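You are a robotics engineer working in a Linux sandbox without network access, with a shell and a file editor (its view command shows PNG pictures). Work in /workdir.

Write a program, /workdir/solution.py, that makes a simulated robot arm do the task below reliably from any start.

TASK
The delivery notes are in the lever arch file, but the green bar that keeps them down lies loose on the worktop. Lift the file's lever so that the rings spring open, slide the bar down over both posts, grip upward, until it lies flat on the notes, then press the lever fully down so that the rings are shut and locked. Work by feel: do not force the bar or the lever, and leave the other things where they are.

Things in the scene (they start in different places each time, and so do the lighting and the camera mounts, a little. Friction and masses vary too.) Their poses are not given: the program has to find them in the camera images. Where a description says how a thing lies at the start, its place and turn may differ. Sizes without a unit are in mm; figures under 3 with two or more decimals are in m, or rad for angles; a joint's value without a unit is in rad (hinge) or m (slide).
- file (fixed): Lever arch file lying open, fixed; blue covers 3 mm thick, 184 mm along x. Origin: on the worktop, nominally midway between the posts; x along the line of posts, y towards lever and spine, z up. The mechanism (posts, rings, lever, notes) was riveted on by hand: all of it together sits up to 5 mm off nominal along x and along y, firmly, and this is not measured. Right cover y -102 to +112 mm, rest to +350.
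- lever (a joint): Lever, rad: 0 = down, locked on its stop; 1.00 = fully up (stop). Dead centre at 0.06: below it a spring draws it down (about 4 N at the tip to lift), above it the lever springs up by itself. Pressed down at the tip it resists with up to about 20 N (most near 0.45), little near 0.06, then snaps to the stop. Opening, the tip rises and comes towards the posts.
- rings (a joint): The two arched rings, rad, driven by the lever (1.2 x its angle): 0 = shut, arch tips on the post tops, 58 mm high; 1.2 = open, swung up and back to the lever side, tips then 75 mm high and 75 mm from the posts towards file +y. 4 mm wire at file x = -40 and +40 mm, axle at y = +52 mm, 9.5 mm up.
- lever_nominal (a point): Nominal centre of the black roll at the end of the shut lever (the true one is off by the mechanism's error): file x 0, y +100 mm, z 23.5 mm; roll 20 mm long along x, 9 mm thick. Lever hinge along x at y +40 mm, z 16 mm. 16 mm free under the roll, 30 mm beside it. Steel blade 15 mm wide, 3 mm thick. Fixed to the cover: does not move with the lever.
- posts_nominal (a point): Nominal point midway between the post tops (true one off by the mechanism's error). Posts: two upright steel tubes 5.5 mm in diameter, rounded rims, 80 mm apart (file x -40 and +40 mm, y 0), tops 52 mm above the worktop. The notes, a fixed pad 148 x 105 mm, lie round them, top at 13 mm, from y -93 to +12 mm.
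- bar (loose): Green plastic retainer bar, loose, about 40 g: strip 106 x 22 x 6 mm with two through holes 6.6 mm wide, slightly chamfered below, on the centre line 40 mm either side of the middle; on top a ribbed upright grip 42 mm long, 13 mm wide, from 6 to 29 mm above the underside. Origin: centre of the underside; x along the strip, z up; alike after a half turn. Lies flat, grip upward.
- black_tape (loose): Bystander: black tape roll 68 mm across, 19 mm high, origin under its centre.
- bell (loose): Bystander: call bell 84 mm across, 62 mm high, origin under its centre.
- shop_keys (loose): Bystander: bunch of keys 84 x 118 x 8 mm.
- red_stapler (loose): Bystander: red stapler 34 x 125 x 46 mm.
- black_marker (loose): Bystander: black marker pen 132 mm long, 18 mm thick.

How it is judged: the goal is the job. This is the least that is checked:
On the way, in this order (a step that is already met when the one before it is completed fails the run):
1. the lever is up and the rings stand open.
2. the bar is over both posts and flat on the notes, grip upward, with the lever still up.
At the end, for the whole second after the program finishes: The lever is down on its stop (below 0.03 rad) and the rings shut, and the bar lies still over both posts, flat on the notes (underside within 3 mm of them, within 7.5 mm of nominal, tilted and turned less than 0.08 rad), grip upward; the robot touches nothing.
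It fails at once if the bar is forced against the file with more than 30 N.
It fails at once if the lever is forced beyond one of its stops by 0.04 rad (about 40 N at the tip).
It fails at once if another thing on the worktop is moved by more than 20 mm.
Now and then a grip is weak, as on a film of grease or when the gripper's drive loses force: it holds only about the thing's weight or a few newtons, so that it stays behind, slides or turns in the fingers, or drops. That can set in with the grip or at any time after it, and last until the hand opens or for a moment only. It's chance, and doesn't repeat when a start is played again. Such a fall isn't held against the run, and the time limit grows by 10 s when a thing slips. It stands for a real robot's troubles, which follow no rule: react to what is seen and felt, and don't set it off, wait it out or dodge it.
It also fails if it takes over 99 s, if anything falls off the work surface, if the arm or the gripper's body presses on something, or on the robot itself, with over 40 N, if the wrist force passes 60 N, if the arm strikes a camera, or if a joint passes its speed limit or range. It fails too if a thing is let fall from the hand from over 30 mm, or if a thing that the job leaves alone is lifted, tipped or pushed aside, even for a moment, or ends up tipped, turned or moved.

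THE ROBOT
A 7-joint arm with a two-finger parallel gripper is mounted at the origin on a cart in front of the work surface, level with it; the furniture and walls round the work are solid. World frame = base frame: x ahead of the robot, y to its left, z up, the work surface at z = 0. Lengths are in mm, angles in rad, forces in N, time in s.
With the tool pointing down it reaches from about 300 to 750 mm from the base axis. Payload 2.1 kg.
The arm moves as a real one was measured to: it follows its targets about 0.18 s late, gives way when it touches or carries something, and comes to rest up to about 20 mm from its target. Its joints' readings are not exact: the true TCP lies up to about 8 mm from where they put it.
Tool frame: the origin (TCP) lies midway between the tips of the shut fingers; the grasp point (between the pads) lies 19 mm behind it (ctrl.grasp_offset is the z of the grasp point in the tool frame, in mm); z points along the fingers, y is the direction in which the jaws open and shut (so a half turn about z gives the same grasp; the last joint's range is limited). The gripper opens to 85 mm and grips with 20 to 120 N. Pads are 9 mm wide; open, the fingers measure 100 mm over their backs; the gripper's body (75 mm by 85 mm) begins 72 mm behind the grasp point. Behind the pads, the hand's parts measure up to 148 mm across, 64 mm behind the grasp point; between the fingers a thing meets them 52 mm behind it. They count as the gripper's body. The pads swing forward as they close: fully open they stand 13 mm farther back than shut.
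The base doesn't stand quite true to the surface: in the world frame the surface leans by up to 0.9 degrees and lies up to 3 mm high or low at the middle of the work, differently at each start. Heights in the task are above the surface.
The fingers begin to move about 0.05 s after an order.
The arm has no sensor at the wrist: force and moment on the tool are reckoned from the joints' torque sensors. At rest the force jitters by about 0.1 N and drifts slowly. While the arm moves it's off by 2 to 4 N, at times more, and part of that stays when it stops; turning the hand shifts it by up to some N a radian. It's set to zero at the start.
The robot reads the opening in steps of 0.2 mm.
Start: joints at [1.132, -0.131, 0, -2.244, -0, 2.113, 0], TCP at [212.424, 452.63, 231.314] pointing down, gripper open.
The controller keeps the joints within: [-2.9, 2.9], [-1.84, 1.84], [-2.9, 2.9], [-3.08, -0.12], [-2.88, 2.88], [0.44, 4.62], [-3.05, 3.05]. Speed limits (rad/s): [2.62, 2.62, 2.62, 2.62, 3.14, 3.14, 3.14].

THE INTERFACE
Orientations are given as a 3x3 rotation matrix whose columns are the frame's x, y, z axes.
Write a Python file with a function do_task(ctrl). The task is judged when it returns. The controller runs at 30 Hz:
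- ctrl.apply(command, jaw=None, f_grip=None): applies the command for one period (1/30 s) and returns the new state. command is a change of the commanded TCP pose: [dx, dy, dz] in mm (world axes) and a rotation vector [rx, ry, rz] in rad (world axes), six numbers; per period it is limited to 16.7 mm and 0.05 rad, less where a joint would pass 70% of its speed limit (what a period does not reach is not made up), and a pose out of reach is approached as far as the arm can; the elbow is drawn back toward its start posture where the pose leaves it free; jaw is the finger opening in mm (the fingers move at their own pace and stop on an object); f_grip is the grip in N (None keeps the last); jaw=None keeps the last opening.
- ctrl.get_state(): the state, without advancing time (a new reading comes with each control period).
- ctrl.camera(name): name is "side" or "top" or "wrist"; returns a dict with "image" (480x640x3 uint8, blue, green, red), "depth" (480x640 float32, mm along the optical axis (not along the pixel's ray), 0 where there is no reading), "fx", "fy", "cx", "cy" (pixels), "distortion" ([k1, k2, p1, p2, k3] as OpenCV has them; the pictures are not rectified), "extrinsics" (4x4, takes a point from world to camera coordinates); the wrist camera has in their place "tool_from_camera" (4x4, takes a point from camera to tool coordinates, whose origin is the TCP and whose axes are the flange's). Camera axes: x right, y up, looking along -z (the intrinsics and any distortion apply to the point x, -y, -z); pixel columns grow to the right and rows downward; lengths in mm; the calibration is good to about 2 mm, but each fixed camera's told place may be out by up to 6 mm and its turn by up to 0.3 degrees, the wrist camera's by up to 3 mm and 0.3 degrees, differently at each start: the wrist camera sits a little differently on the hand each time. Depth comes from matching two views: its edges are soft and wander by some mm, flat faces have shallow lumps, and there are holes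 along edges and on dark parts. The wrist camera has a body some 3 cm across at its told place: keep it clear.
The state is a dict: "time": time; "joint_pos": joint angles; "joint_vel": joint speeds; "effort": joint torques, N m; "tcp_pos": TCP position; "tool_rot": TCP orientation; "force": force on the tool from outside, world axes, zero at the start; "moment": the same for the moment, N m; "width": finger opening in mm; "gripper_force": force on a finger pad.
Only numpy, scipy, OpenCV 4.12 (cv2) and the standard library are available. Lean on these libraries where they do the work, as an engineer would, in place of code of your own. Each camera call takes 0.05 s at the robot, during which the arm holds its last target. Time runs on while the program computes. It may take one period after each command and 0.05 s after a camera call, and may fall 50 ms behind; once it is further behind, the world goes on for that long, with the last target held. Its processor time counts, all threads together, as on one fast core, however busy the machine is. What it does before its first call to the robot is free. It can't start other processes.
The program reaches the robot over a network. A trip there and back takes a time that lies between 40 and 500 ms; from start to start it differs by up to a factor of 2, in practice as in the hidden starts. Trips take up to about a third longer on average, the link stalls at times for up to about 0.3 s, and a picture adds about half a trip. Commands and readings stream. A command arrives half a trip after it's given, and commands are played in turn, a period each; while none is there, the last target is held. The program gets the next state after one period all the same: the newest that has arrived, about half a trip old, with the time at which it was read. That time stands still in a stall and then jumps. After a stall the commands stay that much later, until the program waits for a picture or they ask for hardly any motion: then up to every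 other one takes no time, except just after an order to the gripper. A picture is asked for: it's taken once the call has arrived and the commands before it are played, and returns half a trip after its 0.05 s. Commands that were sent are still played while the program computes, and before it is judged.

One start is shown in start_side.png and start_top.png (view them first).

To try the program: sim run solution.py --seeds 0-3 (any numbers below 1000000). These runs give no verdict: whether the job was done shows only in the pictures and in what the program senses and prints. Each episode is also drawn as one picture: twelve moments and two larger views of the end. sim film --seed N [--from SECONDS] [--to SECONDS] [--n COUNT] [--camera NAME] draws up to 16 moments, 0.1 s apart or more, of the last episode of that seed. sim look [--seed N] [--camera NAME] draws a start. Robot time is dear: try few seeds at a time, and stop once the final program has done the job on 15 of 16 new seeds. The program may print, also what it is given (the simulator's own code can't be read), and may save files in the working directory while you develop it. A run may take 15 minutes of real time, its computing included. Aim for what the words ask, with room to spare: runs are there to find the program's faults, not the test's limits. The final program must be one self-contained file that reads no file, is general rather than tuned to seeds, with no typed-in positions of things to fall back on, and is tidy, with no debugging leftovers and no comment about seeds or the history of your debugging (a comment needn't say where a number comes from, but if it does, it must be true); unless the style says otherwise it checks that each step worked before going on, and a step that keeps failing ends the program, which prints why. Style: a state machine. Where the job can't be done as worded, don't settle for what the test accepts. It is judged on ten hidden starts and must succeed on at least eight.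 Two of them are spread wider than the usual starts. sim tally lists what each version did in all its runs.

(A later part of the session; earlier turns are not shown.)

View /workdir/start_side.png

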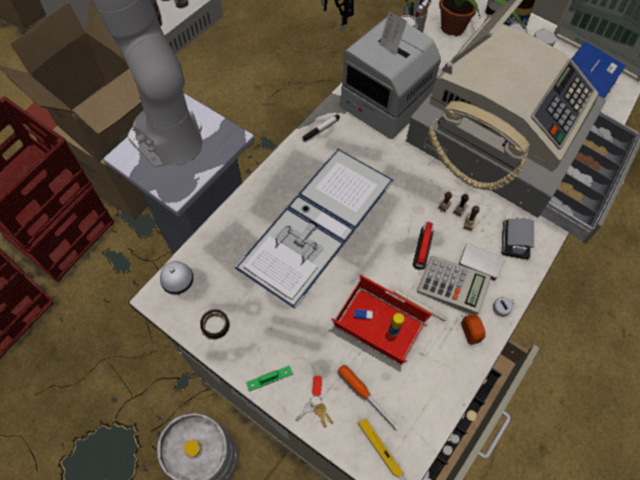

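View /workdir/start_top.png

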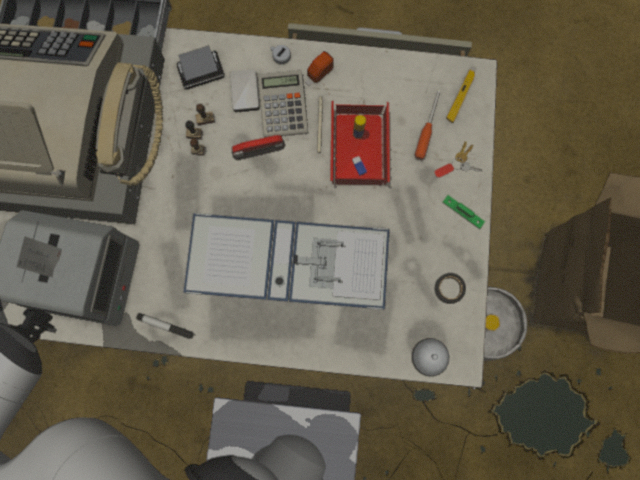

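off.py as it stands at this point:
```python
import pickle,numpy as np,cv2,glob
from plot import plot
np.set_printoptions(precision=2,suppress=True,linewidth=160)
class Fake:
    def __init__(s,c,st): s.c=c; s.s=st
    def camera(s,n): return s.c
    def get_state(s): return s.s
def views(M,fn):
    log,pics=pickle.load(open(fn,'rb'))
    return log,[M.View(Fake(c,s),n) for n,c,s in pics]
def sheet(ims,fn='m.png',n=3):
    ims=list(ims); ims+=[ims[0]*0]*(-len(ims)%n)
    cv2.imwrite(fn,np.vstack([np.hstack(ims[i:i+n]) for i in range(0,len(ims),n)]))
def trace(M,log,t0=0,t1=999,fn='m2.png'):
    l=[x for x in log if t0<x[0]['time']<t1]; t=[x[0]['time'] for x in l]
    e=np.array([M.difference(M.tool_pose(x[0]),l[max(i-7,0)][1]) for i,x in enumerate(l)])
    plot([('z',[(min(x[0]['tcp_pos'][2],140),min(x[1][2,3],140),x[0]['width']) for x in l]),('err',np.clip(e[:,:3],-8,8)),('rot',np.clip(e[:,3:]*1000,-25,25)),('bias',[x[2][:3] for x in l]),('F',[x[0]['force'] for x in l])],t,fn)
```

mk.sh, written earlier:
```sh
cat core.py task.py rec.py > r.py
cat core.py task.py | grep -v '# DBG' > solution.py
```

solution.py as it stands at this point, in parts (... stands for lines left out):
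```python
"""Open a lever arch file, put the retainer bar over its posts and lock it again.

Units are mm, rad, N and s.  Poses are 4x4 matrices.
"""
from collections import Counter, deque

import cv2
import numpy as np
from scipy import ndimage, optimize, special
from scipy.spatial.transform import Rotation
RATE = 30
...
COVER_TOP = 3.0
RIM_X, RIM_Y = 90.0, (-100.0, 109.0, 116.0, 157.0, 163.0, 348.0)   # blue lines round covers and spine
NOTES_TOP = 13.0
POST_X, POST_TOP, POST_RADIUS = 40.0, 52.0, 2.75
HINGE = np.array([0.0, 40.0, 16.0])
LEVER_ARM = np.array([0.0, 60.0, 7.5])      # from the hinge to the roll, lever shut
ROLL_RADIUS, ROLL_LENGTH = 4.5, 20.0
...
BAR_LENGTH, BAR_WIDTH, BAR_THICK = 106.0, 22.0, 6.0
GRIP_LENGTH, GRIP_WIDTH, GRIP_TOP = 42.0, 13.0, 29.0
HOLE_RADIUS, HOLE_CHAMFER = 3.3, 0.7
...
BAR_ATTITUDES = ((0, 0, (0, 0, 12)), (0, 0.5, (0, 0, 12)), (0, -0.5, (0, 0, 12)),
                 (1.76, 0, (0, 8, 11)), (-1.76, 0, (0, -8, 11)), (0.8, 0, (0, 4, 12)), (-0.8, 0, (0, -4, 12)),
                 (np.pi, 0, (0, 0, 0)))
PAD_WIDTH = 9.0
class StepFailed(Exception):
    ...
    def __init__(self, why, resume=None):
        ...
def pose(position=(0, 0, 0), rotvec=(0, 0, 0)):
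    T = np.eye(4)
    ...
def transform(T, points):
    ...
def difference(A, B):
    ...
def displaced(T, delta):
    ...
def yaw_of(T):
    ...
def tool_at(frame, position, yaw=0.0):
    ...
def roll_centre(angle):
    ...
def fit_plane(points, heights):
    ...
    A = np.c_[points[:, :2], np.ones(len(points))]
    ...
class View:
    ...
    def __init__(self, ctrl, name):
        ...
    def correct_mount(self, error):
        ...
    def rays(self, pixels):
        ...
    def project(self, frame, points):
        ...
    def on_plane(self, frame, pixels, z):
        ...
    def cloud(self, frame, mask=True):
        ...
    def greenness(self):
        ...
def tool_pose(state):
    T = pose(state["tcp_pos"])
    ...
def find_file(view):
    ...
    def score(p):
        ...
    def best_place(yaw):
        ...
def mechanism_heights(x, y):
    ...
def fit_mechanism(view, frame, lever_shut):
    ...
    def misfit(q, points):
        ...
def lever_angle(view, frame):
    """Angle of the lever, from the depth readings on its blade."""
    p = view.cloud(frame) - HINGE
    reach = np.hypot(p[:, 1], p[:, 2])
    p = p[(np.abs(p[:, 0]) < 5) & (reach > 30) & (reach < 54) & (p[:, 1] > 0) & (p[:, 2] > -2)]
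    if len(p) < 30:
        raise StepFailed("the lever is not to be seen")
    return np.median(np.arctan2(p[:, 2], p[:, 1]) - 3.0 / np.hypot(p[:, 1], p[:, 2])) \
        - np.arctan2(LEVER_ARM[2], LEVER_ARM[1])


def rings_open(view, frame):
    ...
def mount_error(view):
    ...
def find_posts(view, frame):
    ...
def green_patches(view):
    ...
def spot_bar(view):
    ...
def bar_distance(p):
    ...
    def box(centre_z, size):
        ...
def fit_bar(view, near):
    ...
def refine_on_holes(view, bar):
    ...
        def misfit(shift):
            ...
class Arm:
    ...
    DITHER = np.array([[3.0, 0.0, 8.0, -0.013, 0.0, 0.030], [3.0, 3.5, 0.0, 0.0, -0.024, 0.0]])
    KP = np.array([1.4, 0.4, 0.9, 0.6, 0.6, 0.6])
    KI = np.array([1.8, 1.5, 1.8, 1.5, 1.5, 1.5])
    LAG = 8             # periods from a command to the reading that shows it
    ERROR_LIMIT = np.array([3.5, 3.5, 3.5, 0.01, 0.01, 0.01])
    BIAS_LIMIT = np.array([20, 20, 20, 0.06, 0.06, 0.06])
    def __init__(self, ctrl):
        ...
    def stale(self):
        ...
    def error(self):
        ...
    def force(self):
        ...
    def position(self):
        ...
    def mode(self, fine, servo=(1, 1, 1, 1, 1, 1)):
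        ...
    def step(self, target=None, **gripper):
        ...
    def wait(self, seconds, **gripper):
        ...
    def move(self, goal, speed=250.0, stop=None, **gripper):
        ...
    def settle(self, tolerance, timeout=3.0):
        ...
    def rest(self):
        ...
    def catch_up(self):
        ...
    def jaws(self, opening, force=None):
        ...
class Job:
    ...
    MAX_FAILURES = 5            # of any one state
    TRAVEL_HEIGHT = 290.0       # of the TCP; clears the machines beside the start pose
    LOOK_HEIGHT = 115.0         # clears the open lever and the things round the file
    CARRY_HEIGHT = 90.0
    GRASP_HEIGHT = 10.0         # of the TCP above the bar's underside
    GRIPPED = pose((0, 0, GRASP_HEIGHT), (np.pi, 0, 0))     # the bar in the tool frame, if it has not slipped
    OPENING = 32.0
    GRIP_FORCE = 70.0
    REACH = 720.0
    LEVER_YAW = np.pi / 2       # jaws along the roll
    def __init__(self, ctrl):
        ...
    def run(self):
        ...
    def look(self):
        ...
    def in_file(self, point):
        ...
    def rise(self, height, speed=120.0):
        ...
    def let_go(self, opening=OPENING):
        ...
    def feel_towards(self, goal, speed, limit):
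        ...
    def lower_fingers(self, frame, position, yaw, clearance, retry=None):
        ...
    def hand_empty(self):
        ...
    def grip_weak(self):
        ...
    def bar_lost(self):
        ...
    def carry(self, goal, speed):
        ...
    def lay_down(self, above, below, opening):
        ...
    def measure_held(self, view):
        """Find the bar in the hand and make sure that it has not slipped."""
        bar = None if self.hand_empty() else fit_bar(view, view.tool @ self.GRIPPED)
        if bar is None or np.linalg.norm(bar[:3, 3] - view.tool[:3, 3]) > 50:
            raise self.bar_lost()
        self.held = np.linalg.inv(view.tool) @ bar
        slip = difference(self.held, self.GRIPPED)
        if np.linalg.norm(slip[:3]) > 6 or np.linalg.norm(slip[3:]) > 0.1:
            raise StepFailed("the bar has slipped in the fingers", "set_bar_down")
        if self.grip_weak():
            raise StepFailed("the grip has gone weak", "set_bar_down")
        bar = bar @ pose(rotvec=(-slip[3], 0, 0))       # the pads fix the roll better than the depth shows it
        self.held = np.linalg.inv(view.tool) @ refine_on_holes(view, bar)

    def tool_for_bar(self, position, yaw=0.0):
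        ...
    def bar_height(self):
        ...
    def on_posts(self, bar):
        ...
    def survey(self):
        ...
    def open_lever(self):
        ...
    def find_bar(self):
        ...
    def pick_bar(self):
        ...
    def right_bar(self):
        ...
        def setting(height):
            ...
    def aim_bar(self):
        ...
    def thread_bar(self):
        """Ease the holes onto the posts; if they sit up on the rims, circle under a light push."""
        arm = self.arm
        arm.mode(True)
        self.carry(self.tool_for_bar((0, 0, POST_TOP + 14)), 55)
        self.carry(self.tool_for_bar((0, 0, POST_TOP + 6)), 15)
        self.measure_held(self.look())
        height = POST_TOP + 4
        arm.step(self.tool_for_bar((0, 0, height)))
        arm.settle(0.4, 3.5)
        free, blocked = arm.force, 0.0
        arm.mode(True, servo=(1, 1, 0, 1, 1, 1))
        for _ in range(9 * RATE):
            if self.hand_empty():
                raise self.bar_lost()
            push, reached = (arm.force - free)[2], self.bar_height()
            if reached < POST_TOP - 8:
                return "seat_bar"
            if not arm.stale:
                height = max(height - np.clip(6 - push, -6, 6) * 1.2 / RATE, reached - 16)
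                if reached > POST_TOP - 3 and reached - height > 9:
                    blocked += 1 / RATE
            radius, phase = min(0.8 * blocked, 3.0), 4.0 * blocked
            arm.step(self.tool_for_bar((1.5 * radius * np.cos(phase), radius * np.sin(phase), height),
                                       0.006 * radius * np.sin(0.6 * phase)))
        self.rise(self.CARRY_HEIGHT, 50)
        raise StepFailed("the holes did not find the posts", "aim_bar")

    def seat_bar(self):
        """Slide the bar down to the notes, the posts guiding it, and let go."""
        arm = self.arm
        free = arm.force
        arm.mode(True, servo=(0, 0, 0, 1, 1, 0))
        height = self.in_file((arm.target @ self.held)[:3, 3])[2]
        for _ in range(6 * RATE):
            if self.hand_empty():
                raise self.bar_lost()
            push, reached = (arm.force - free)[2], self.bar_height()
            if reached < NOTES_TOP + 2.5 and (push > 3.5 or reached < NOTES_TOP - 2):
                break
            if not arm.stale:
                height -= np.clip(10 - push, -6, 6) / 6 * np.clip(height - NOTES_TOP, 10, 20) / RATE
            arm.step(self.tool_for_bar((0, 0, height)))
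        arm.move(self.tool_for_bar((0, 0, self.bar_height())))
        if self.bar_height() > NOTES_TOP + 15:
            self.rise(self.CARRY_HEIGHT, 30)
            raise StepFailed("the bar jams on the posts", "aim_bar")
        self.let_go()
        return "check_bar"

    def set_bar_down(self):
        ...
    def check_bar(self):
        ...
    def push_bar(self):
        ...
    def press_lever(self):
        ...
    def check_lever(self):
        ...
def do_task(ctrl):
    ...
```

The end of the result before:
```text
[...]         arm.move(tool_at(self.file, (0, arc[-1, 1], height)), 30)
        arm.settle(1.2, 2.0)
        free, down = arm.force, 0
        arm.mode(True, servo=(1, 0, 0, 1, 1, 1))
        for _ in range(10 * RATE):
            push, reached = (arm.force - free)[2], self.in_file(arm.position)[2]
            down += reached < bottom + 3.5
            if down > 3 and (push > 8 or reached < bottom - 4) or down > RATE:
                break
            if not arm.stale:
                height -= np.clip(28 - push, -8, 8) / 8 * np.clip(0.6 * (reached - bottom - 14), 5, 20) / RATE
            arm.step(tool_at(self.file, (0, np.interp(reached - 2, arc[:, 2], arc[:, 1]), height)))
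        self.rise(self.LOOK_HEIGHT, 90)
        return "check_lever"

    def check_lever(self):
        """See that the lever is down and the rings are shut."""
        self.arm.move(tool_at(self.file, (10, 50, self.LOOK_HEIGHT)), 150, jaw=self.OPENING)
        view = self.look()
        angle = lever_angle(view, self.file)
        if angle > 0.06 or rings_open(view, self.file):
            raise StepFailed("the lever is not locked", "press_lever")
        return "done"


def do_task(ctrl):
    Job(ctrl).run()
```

```bash
cd /workdir; python3 - <<'E'
def rp(a,b):
    global s
    assert a in s,a
    s=s.replace(a,b)
s=open('task.py').read()
rp('''        bar = None if self.hand_empty() else fit_bar(view, view.tool @ self.GRIPPED)
        if bar is None or np.linalg.norm(bar[:3, 3] - view.tool[:3, 3]) > 50:
            raise self.bar_lost()
''','''        if self.hand_empty():
            raise self.bar_lost()
        bar = fit_bar(view, view.tool @ self.GRIPPED)
        if bar is None or np.linalg.norm(bar[:3, 3] - view.tool[:3, 3]) > 50:
            self.held = self.GRIPPED
            raise StepFailed("the bar cannot be made out in the hand", "set_bar_down")
''')
open('task.py','w').write(s)
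s=open('core.py').read()
rp('''Poses are 4x4 matrices.
''','''Poses are 4x4 matrices.  The fits scale their angles by a length,
so that all their unknowns are in mm.
''')
rp('''from the depth readings on its blade."""''','''from the depth readings on its blade, 3 mm above the line from hinge to roll."""''')
open('core.py','w').write(s)
E
sh mk.sh; awk 'length>120' solution.py; grep -n "print\|DBG" solution.py; sim run solution.py --seeds 100-107
```

```text
538:                print(f"{self.arm.state['time']:.1f} s, {state}: {failure}")
541:                    print(f"Giving up: {state} keeps failing ({failure}).")
544:        print(f"{self.arm.state['time']:.1f} s: the bar is on the notes and the lever is locked.")
seed 100: ran (46.03 s, 0.49 s of it while the program computed)
  peaks (forces smoothed over 0.04 s; joint_speed as a share of its limit): {'wrist_N': 16.54, 'joint_speed': 0.5}
  printed:
    44.5 s: the bar is on the notes and the lever is locked.
seed 101: ran (47.72 s, 0.45 s of it while the program computed)
  peaks (forces smoothed over 0.04 s; joint_speed as a share of its limit): {'wrist_N': 19.99, 'joint_speed': 0.39}
  printed:
    46.1 s: the bar is on the notes and the lever is locked.
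seed 102: ran (47.06 s, 0.5 s of it while the program computed)
  peaks (forces smoothed over 0.04 s; joint_speed as a share of its limit): {'wrist_N': 20.33, 'joint_speed': 0.39}
  printed:
    45.4 s: the bar is on the notes and the lever is locked.
seed 103: ran (62.21 s, 0.45 s of it while the program computed)
  peaks (forces smoothed over 0.04 s; joint_speed as a share of its limit): {'wrist_N': 21.32, 'joint_speed': 0.45}
  printed:
    23.1 s, aim_bar: the bar has slipped in the fingers
    60.7 s: the bar is on the notes and the lever is locked.
seed 104: ran (44.15 s, 0.53 s of it while the program computed)
  peaks (forces smoothed over 0.04 s; joint_speed as a share of its limit): {'wrist_N': 17.46, 'joint_speed': 0.54}
  printed:
    42.5 s: the bar is on the notes and the lever is locked.
seed 105: ran (44.12 s, 0.47 s of it while the program computed)
  peaks (forces smoothed over 0.04 s; joint_speed as a share of its limit): {'wrist_N': 17.35, 'joint_speed': 0.52}
  printed:
    42.6 s: the bar is on the notes and the lever is locked.
seed 106: ran (49.19 s, 0.47 s of it while the program computed)
  peaks (forces smoothed over 0.04 s; joint_speed as a share of its limit): {'wrist_N': 18.52, 'joint_speed': 0.38}
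  printed:
    47.7 s: the bar is on the notes and the lever is locked.
seed 107: ran (43.41 s, 0.5 s of it while the program computed)
  peaks (forces smoothed over 0.04 s; joint_speed as a share of its limit): {'wrist_N': 19.92, 'joint_speed': 0.49}
  printed:
    41.9 s: the bar is on the notes and the lever is locked.
seed 100 drawn, picture: /workdir/pics/film_42_100.png
seed 101 drawn, picture: /workdir/pics/film_42_101.png
seed 102 drawn, picture: /workdir/pics/film_42_102.png
seed 103 drawn, picture: /workdir/pics/film_42_103.png
seed 104 drawn, picture: /workdir/pics/film_42_104.png
seed 105 drawn, picture: /workdir/pics/film_42_105.png
seed 106 drawn, picture: /workdir/pics/film_42_106.png
seed 107 drawn, picture: /workdir/pics/film_42_107.png
8 run
```

```bash
cd /workdir; sim run solution.py --seeds 108-115 | grep -v drawn; python3 -c "
from off import *
im=[cv2.imread(sorted(glob.glob('pics/film_*_%d.png'%s))[-1])[675:] for s in range(100,116)]
sheet([cv2.resize(i,None,fx=.7,fy=.7,interpolation=cv2.INTER_AREA) for i in im],n=3)"; sim tally
```

View /workdir/m.png

```text
seed 108: ran (42.51 s, 0.45 s of it while the program computed)
  peaks (forces smoothed over 0.04 s; joint_speed as a share of its limit): {'wrist_N': 19.23, 'joint_speed': 0.39}
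  printed:
    41.0 s: the bar is on the notes and the lever is locked.
seed 109: ran (48.23 s, 0.47 s of it while the program computed)
  peaks (forces smoothed over 0.04 s; joint_speed as a share of its limit): {'wrist_N': 17.48, 'joint_speed': 0.39}
  printed:
    46.5 s: the bar is on the notes and the lever is locked.
seed 110: ran (44.03 s, 0.5 s of it while the program computed)
  peaks (forces smoothed over 0.04 s; joint_speed as a share of its limit): {'wrist_N': 16.81, 'joint_speed': 0.41}
  printed:
    42.5 s: the bar is on the notes and the lever is locked.
seed 111: ran (46.26 s, 0.46 s of it while the program computed)
  peaks (forces smoothed over 0.04 s; joint_speed as a share of its limit): {'wrist_N': 16.71, 'joint_speed': 0.42}
  printed:
    44.8 s: the bar is on the notes and the lever is locked.
seed 112: ran (44.71 s, 0.46 s of it while the program computed)
  peaks (forces smoothed over 0.04 s; joint_speed as a share of its limit): {'wrist_N': 17.12, 'joint_speed': 0.58}
  printed:
    43.2 s: the bar is on the notes and the lever is locked.
seed 113: ran (52.13 s, 0.43 s of it while the program computed)
  peaks (forces smoothed over 0.04 s; joint_speed as a share of its limit): {'wrist_N': 18.11, 'joint_speed': 0.41}
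  printed:
    22.0 s, pick_bar: the grip has gone weak
    50.6 s: the bar is on the notes and the lever is locked.
seed 114: ran (43.84 s, 0.45 s of it while the program computed)
  peaks (forces smoothed over 0.04 s; joint_speed as a share of its limit): {'wrist_N': 19.28, 'joint_speed': 0.42}
  printed:
    42.3 s: the bar is on the notes and the lever is locked.
seed 115: ran (43.16 s, 0.53 s of it while the program computed)
  peaks (forces smoothed over 0.04 s; joint_speed as a share of its limit): {'wrist_N': 22.0, 'joint_speed': 0.48}
  printed:
    41.6 s: the bar is on the notes and the lever is locked.
8 run
versions 1-7: 13 runs
version 8, r.py: 4 runs, on seeds 0-1,3-4; peak wrist force 22 N, highest fall 0 mm, largest shift of a thing to be left alone 0 mm
version 9, r.py: 8 runs, on seeds 10-17; peak wrist force 20 N, highest fall 0 mm, largest shift of a thing to be left alone 0 mm
version 10, ri_mid.py: 1 runs, on seeds 20; peak wrist force 17 N, highest fall 60 mm, largest shift of a thing to be left alone 0 mm
version 11, ri_posts.py: 1 runs, on seeds 21; peak wrist force 17 N, highest fall 1 mm, largest shift of a thing to be left alone 0 mm
version 12, ri_off.py: 1 runs, on seeds 22; peak wrist force 18 N, highest fall 0 mm, largest shift of a thing to be left alone 0 mm
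version 13, ri_posts.py: 1 runs, on seeds 23; peak wrist force 16 N, highest fall 0 mm, largest shift of a thing to be left alone 0 mm
version 14, ri_posts2.py: 1 runs, on seeds 24; peak wrist force 19 N, highest fall 1 mm, largest shift of a thing to be left alone 0 mm
version 15, ri_tip.py: 1 runs, on seeds 25; peak wrist force 7 N, highest fall 15 mm, largest shift of a thing to be left alone 0 mm
version 16, ri_tip.py: 1 runs, on seeds 26; peak wrist force 17 N, highest fall 12 mm, largest shift of a thing to be left alone 0 mm
version 17, ri_side.py: 1 runs, on seeds 26; peak wrist force 7 N, highest fall 0 mm, largest shift of a thing to be left alone 0 mm
version 18, ri_side.py: 1 runs, on seeds 26; peak wrist force 17 N, highest fall 2 mm, largest shift of a thing to be left alone 0 mm
version 19, solution.py as it stands: 16 runs, on seeds 100-115; peak wrist force 22 N, highest fall 0 mm, largest shift of a thing to be left alone 0 mm
```

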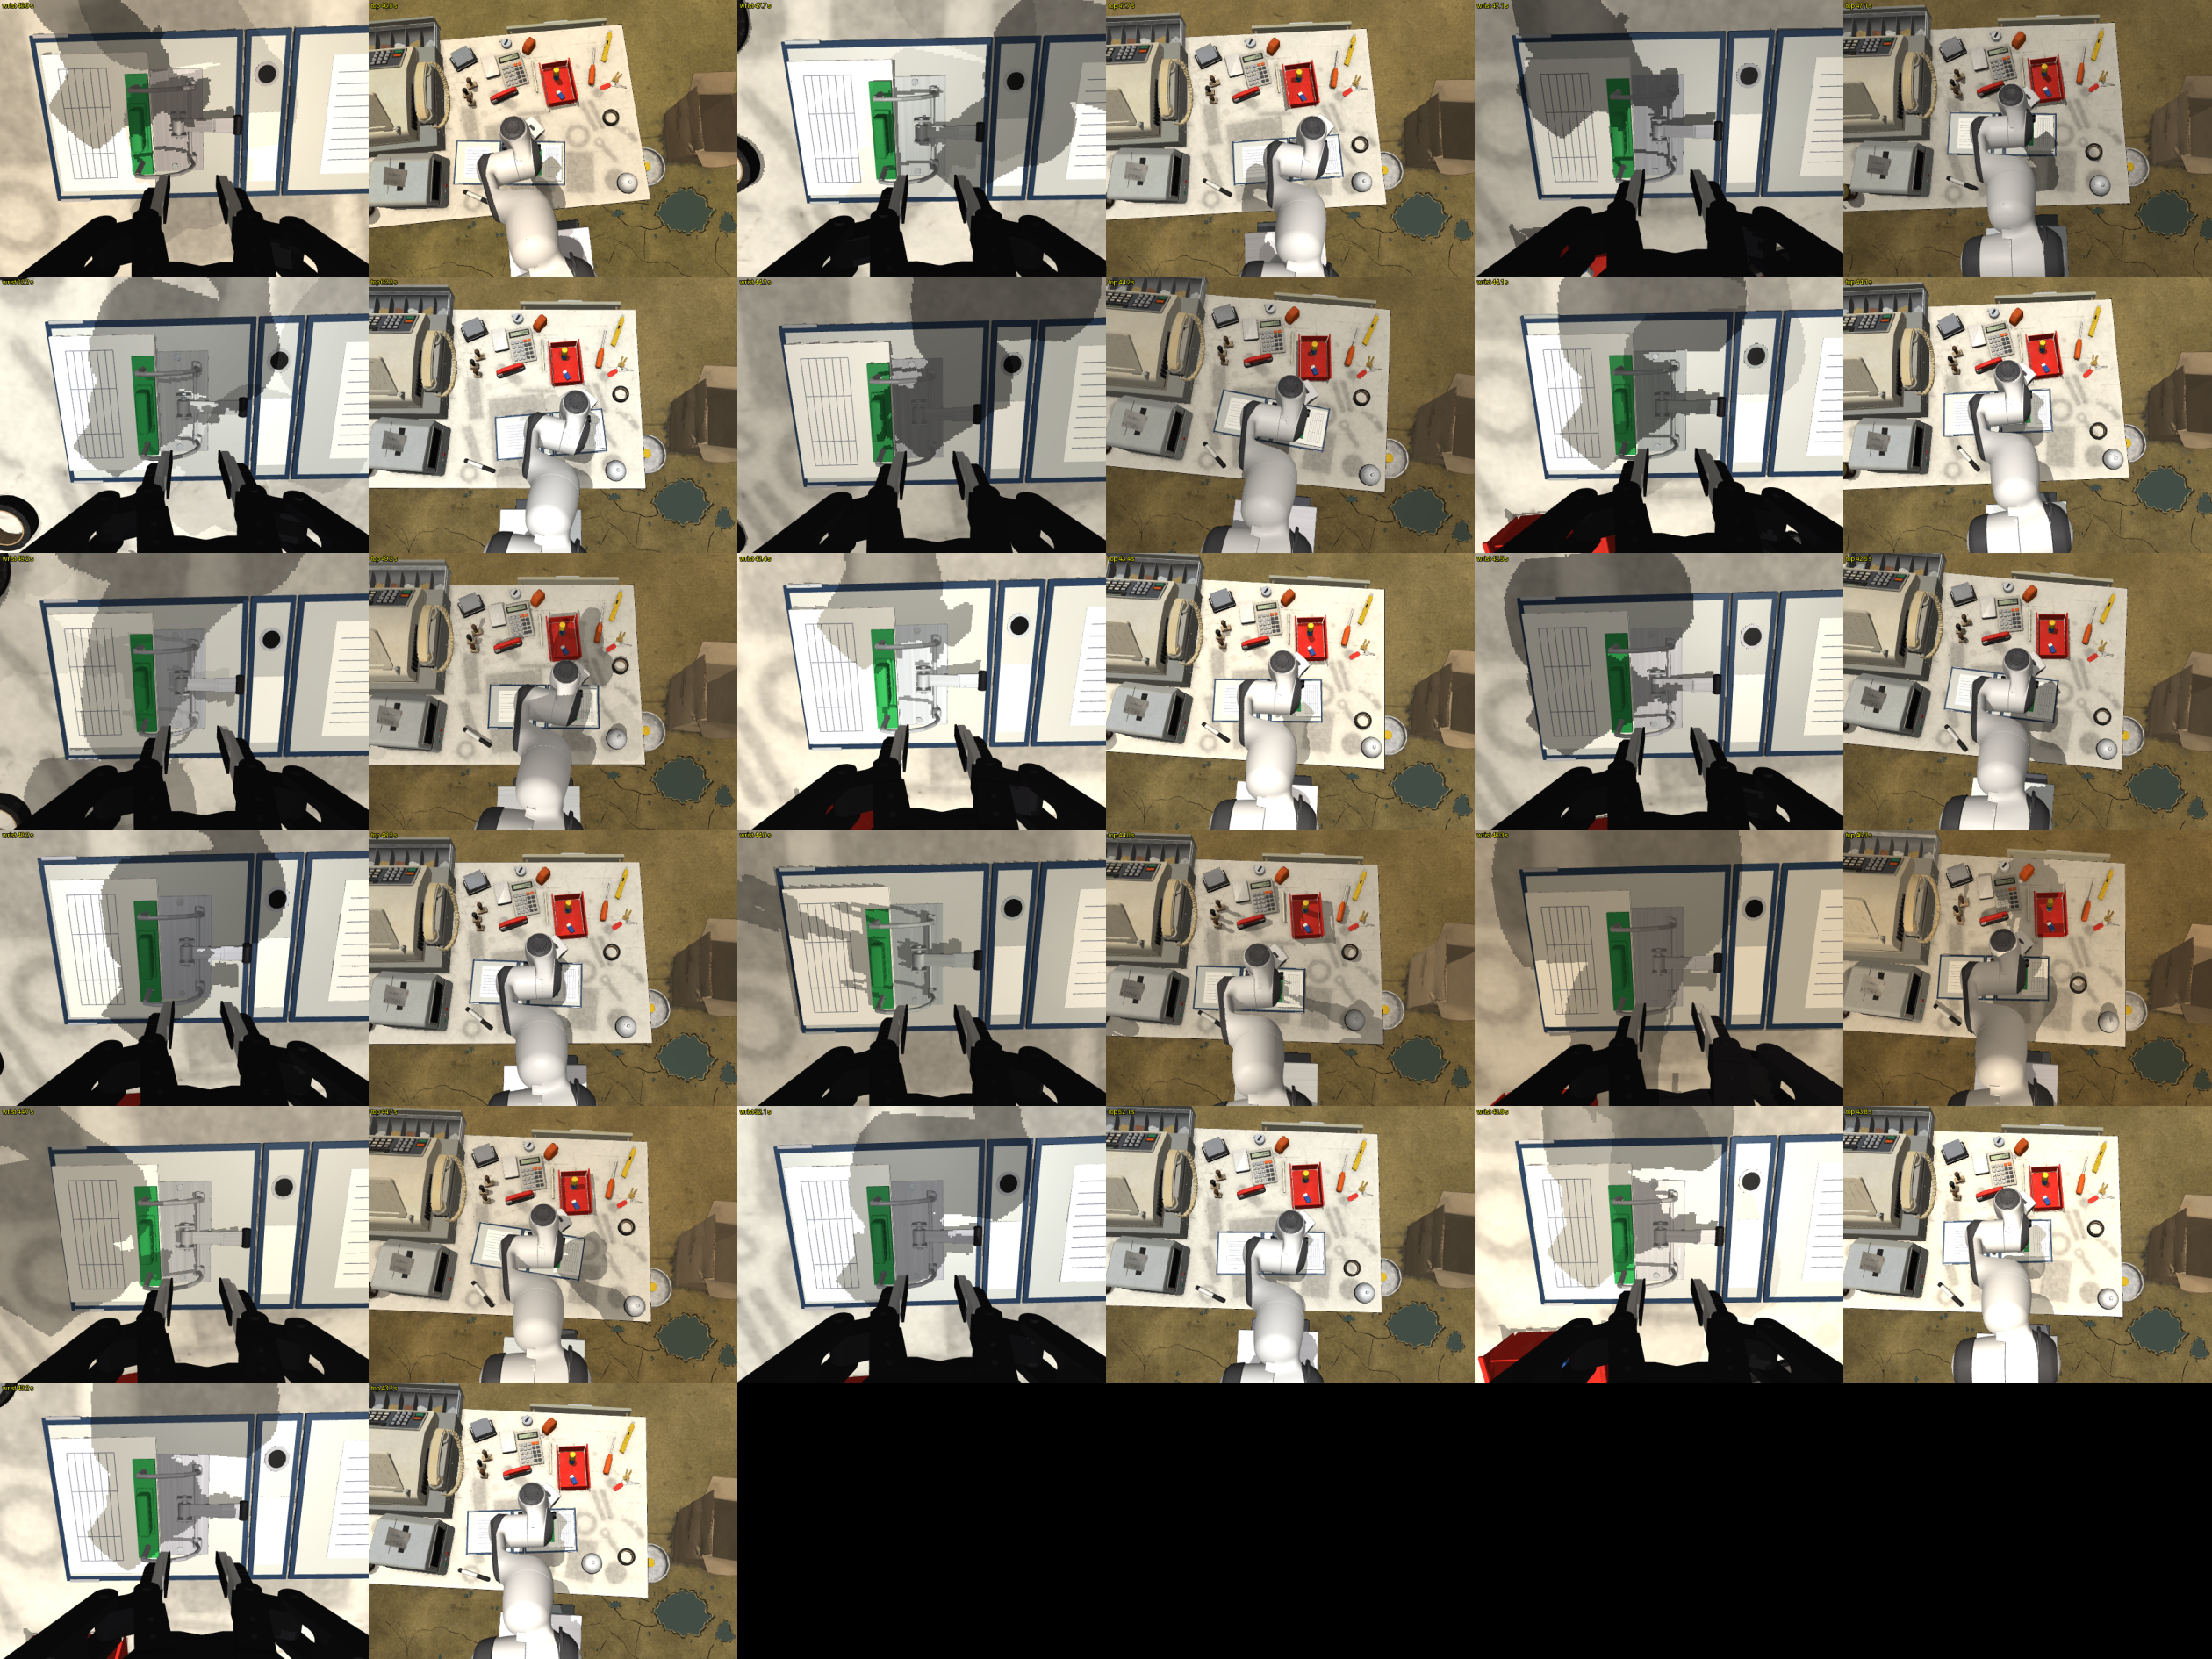

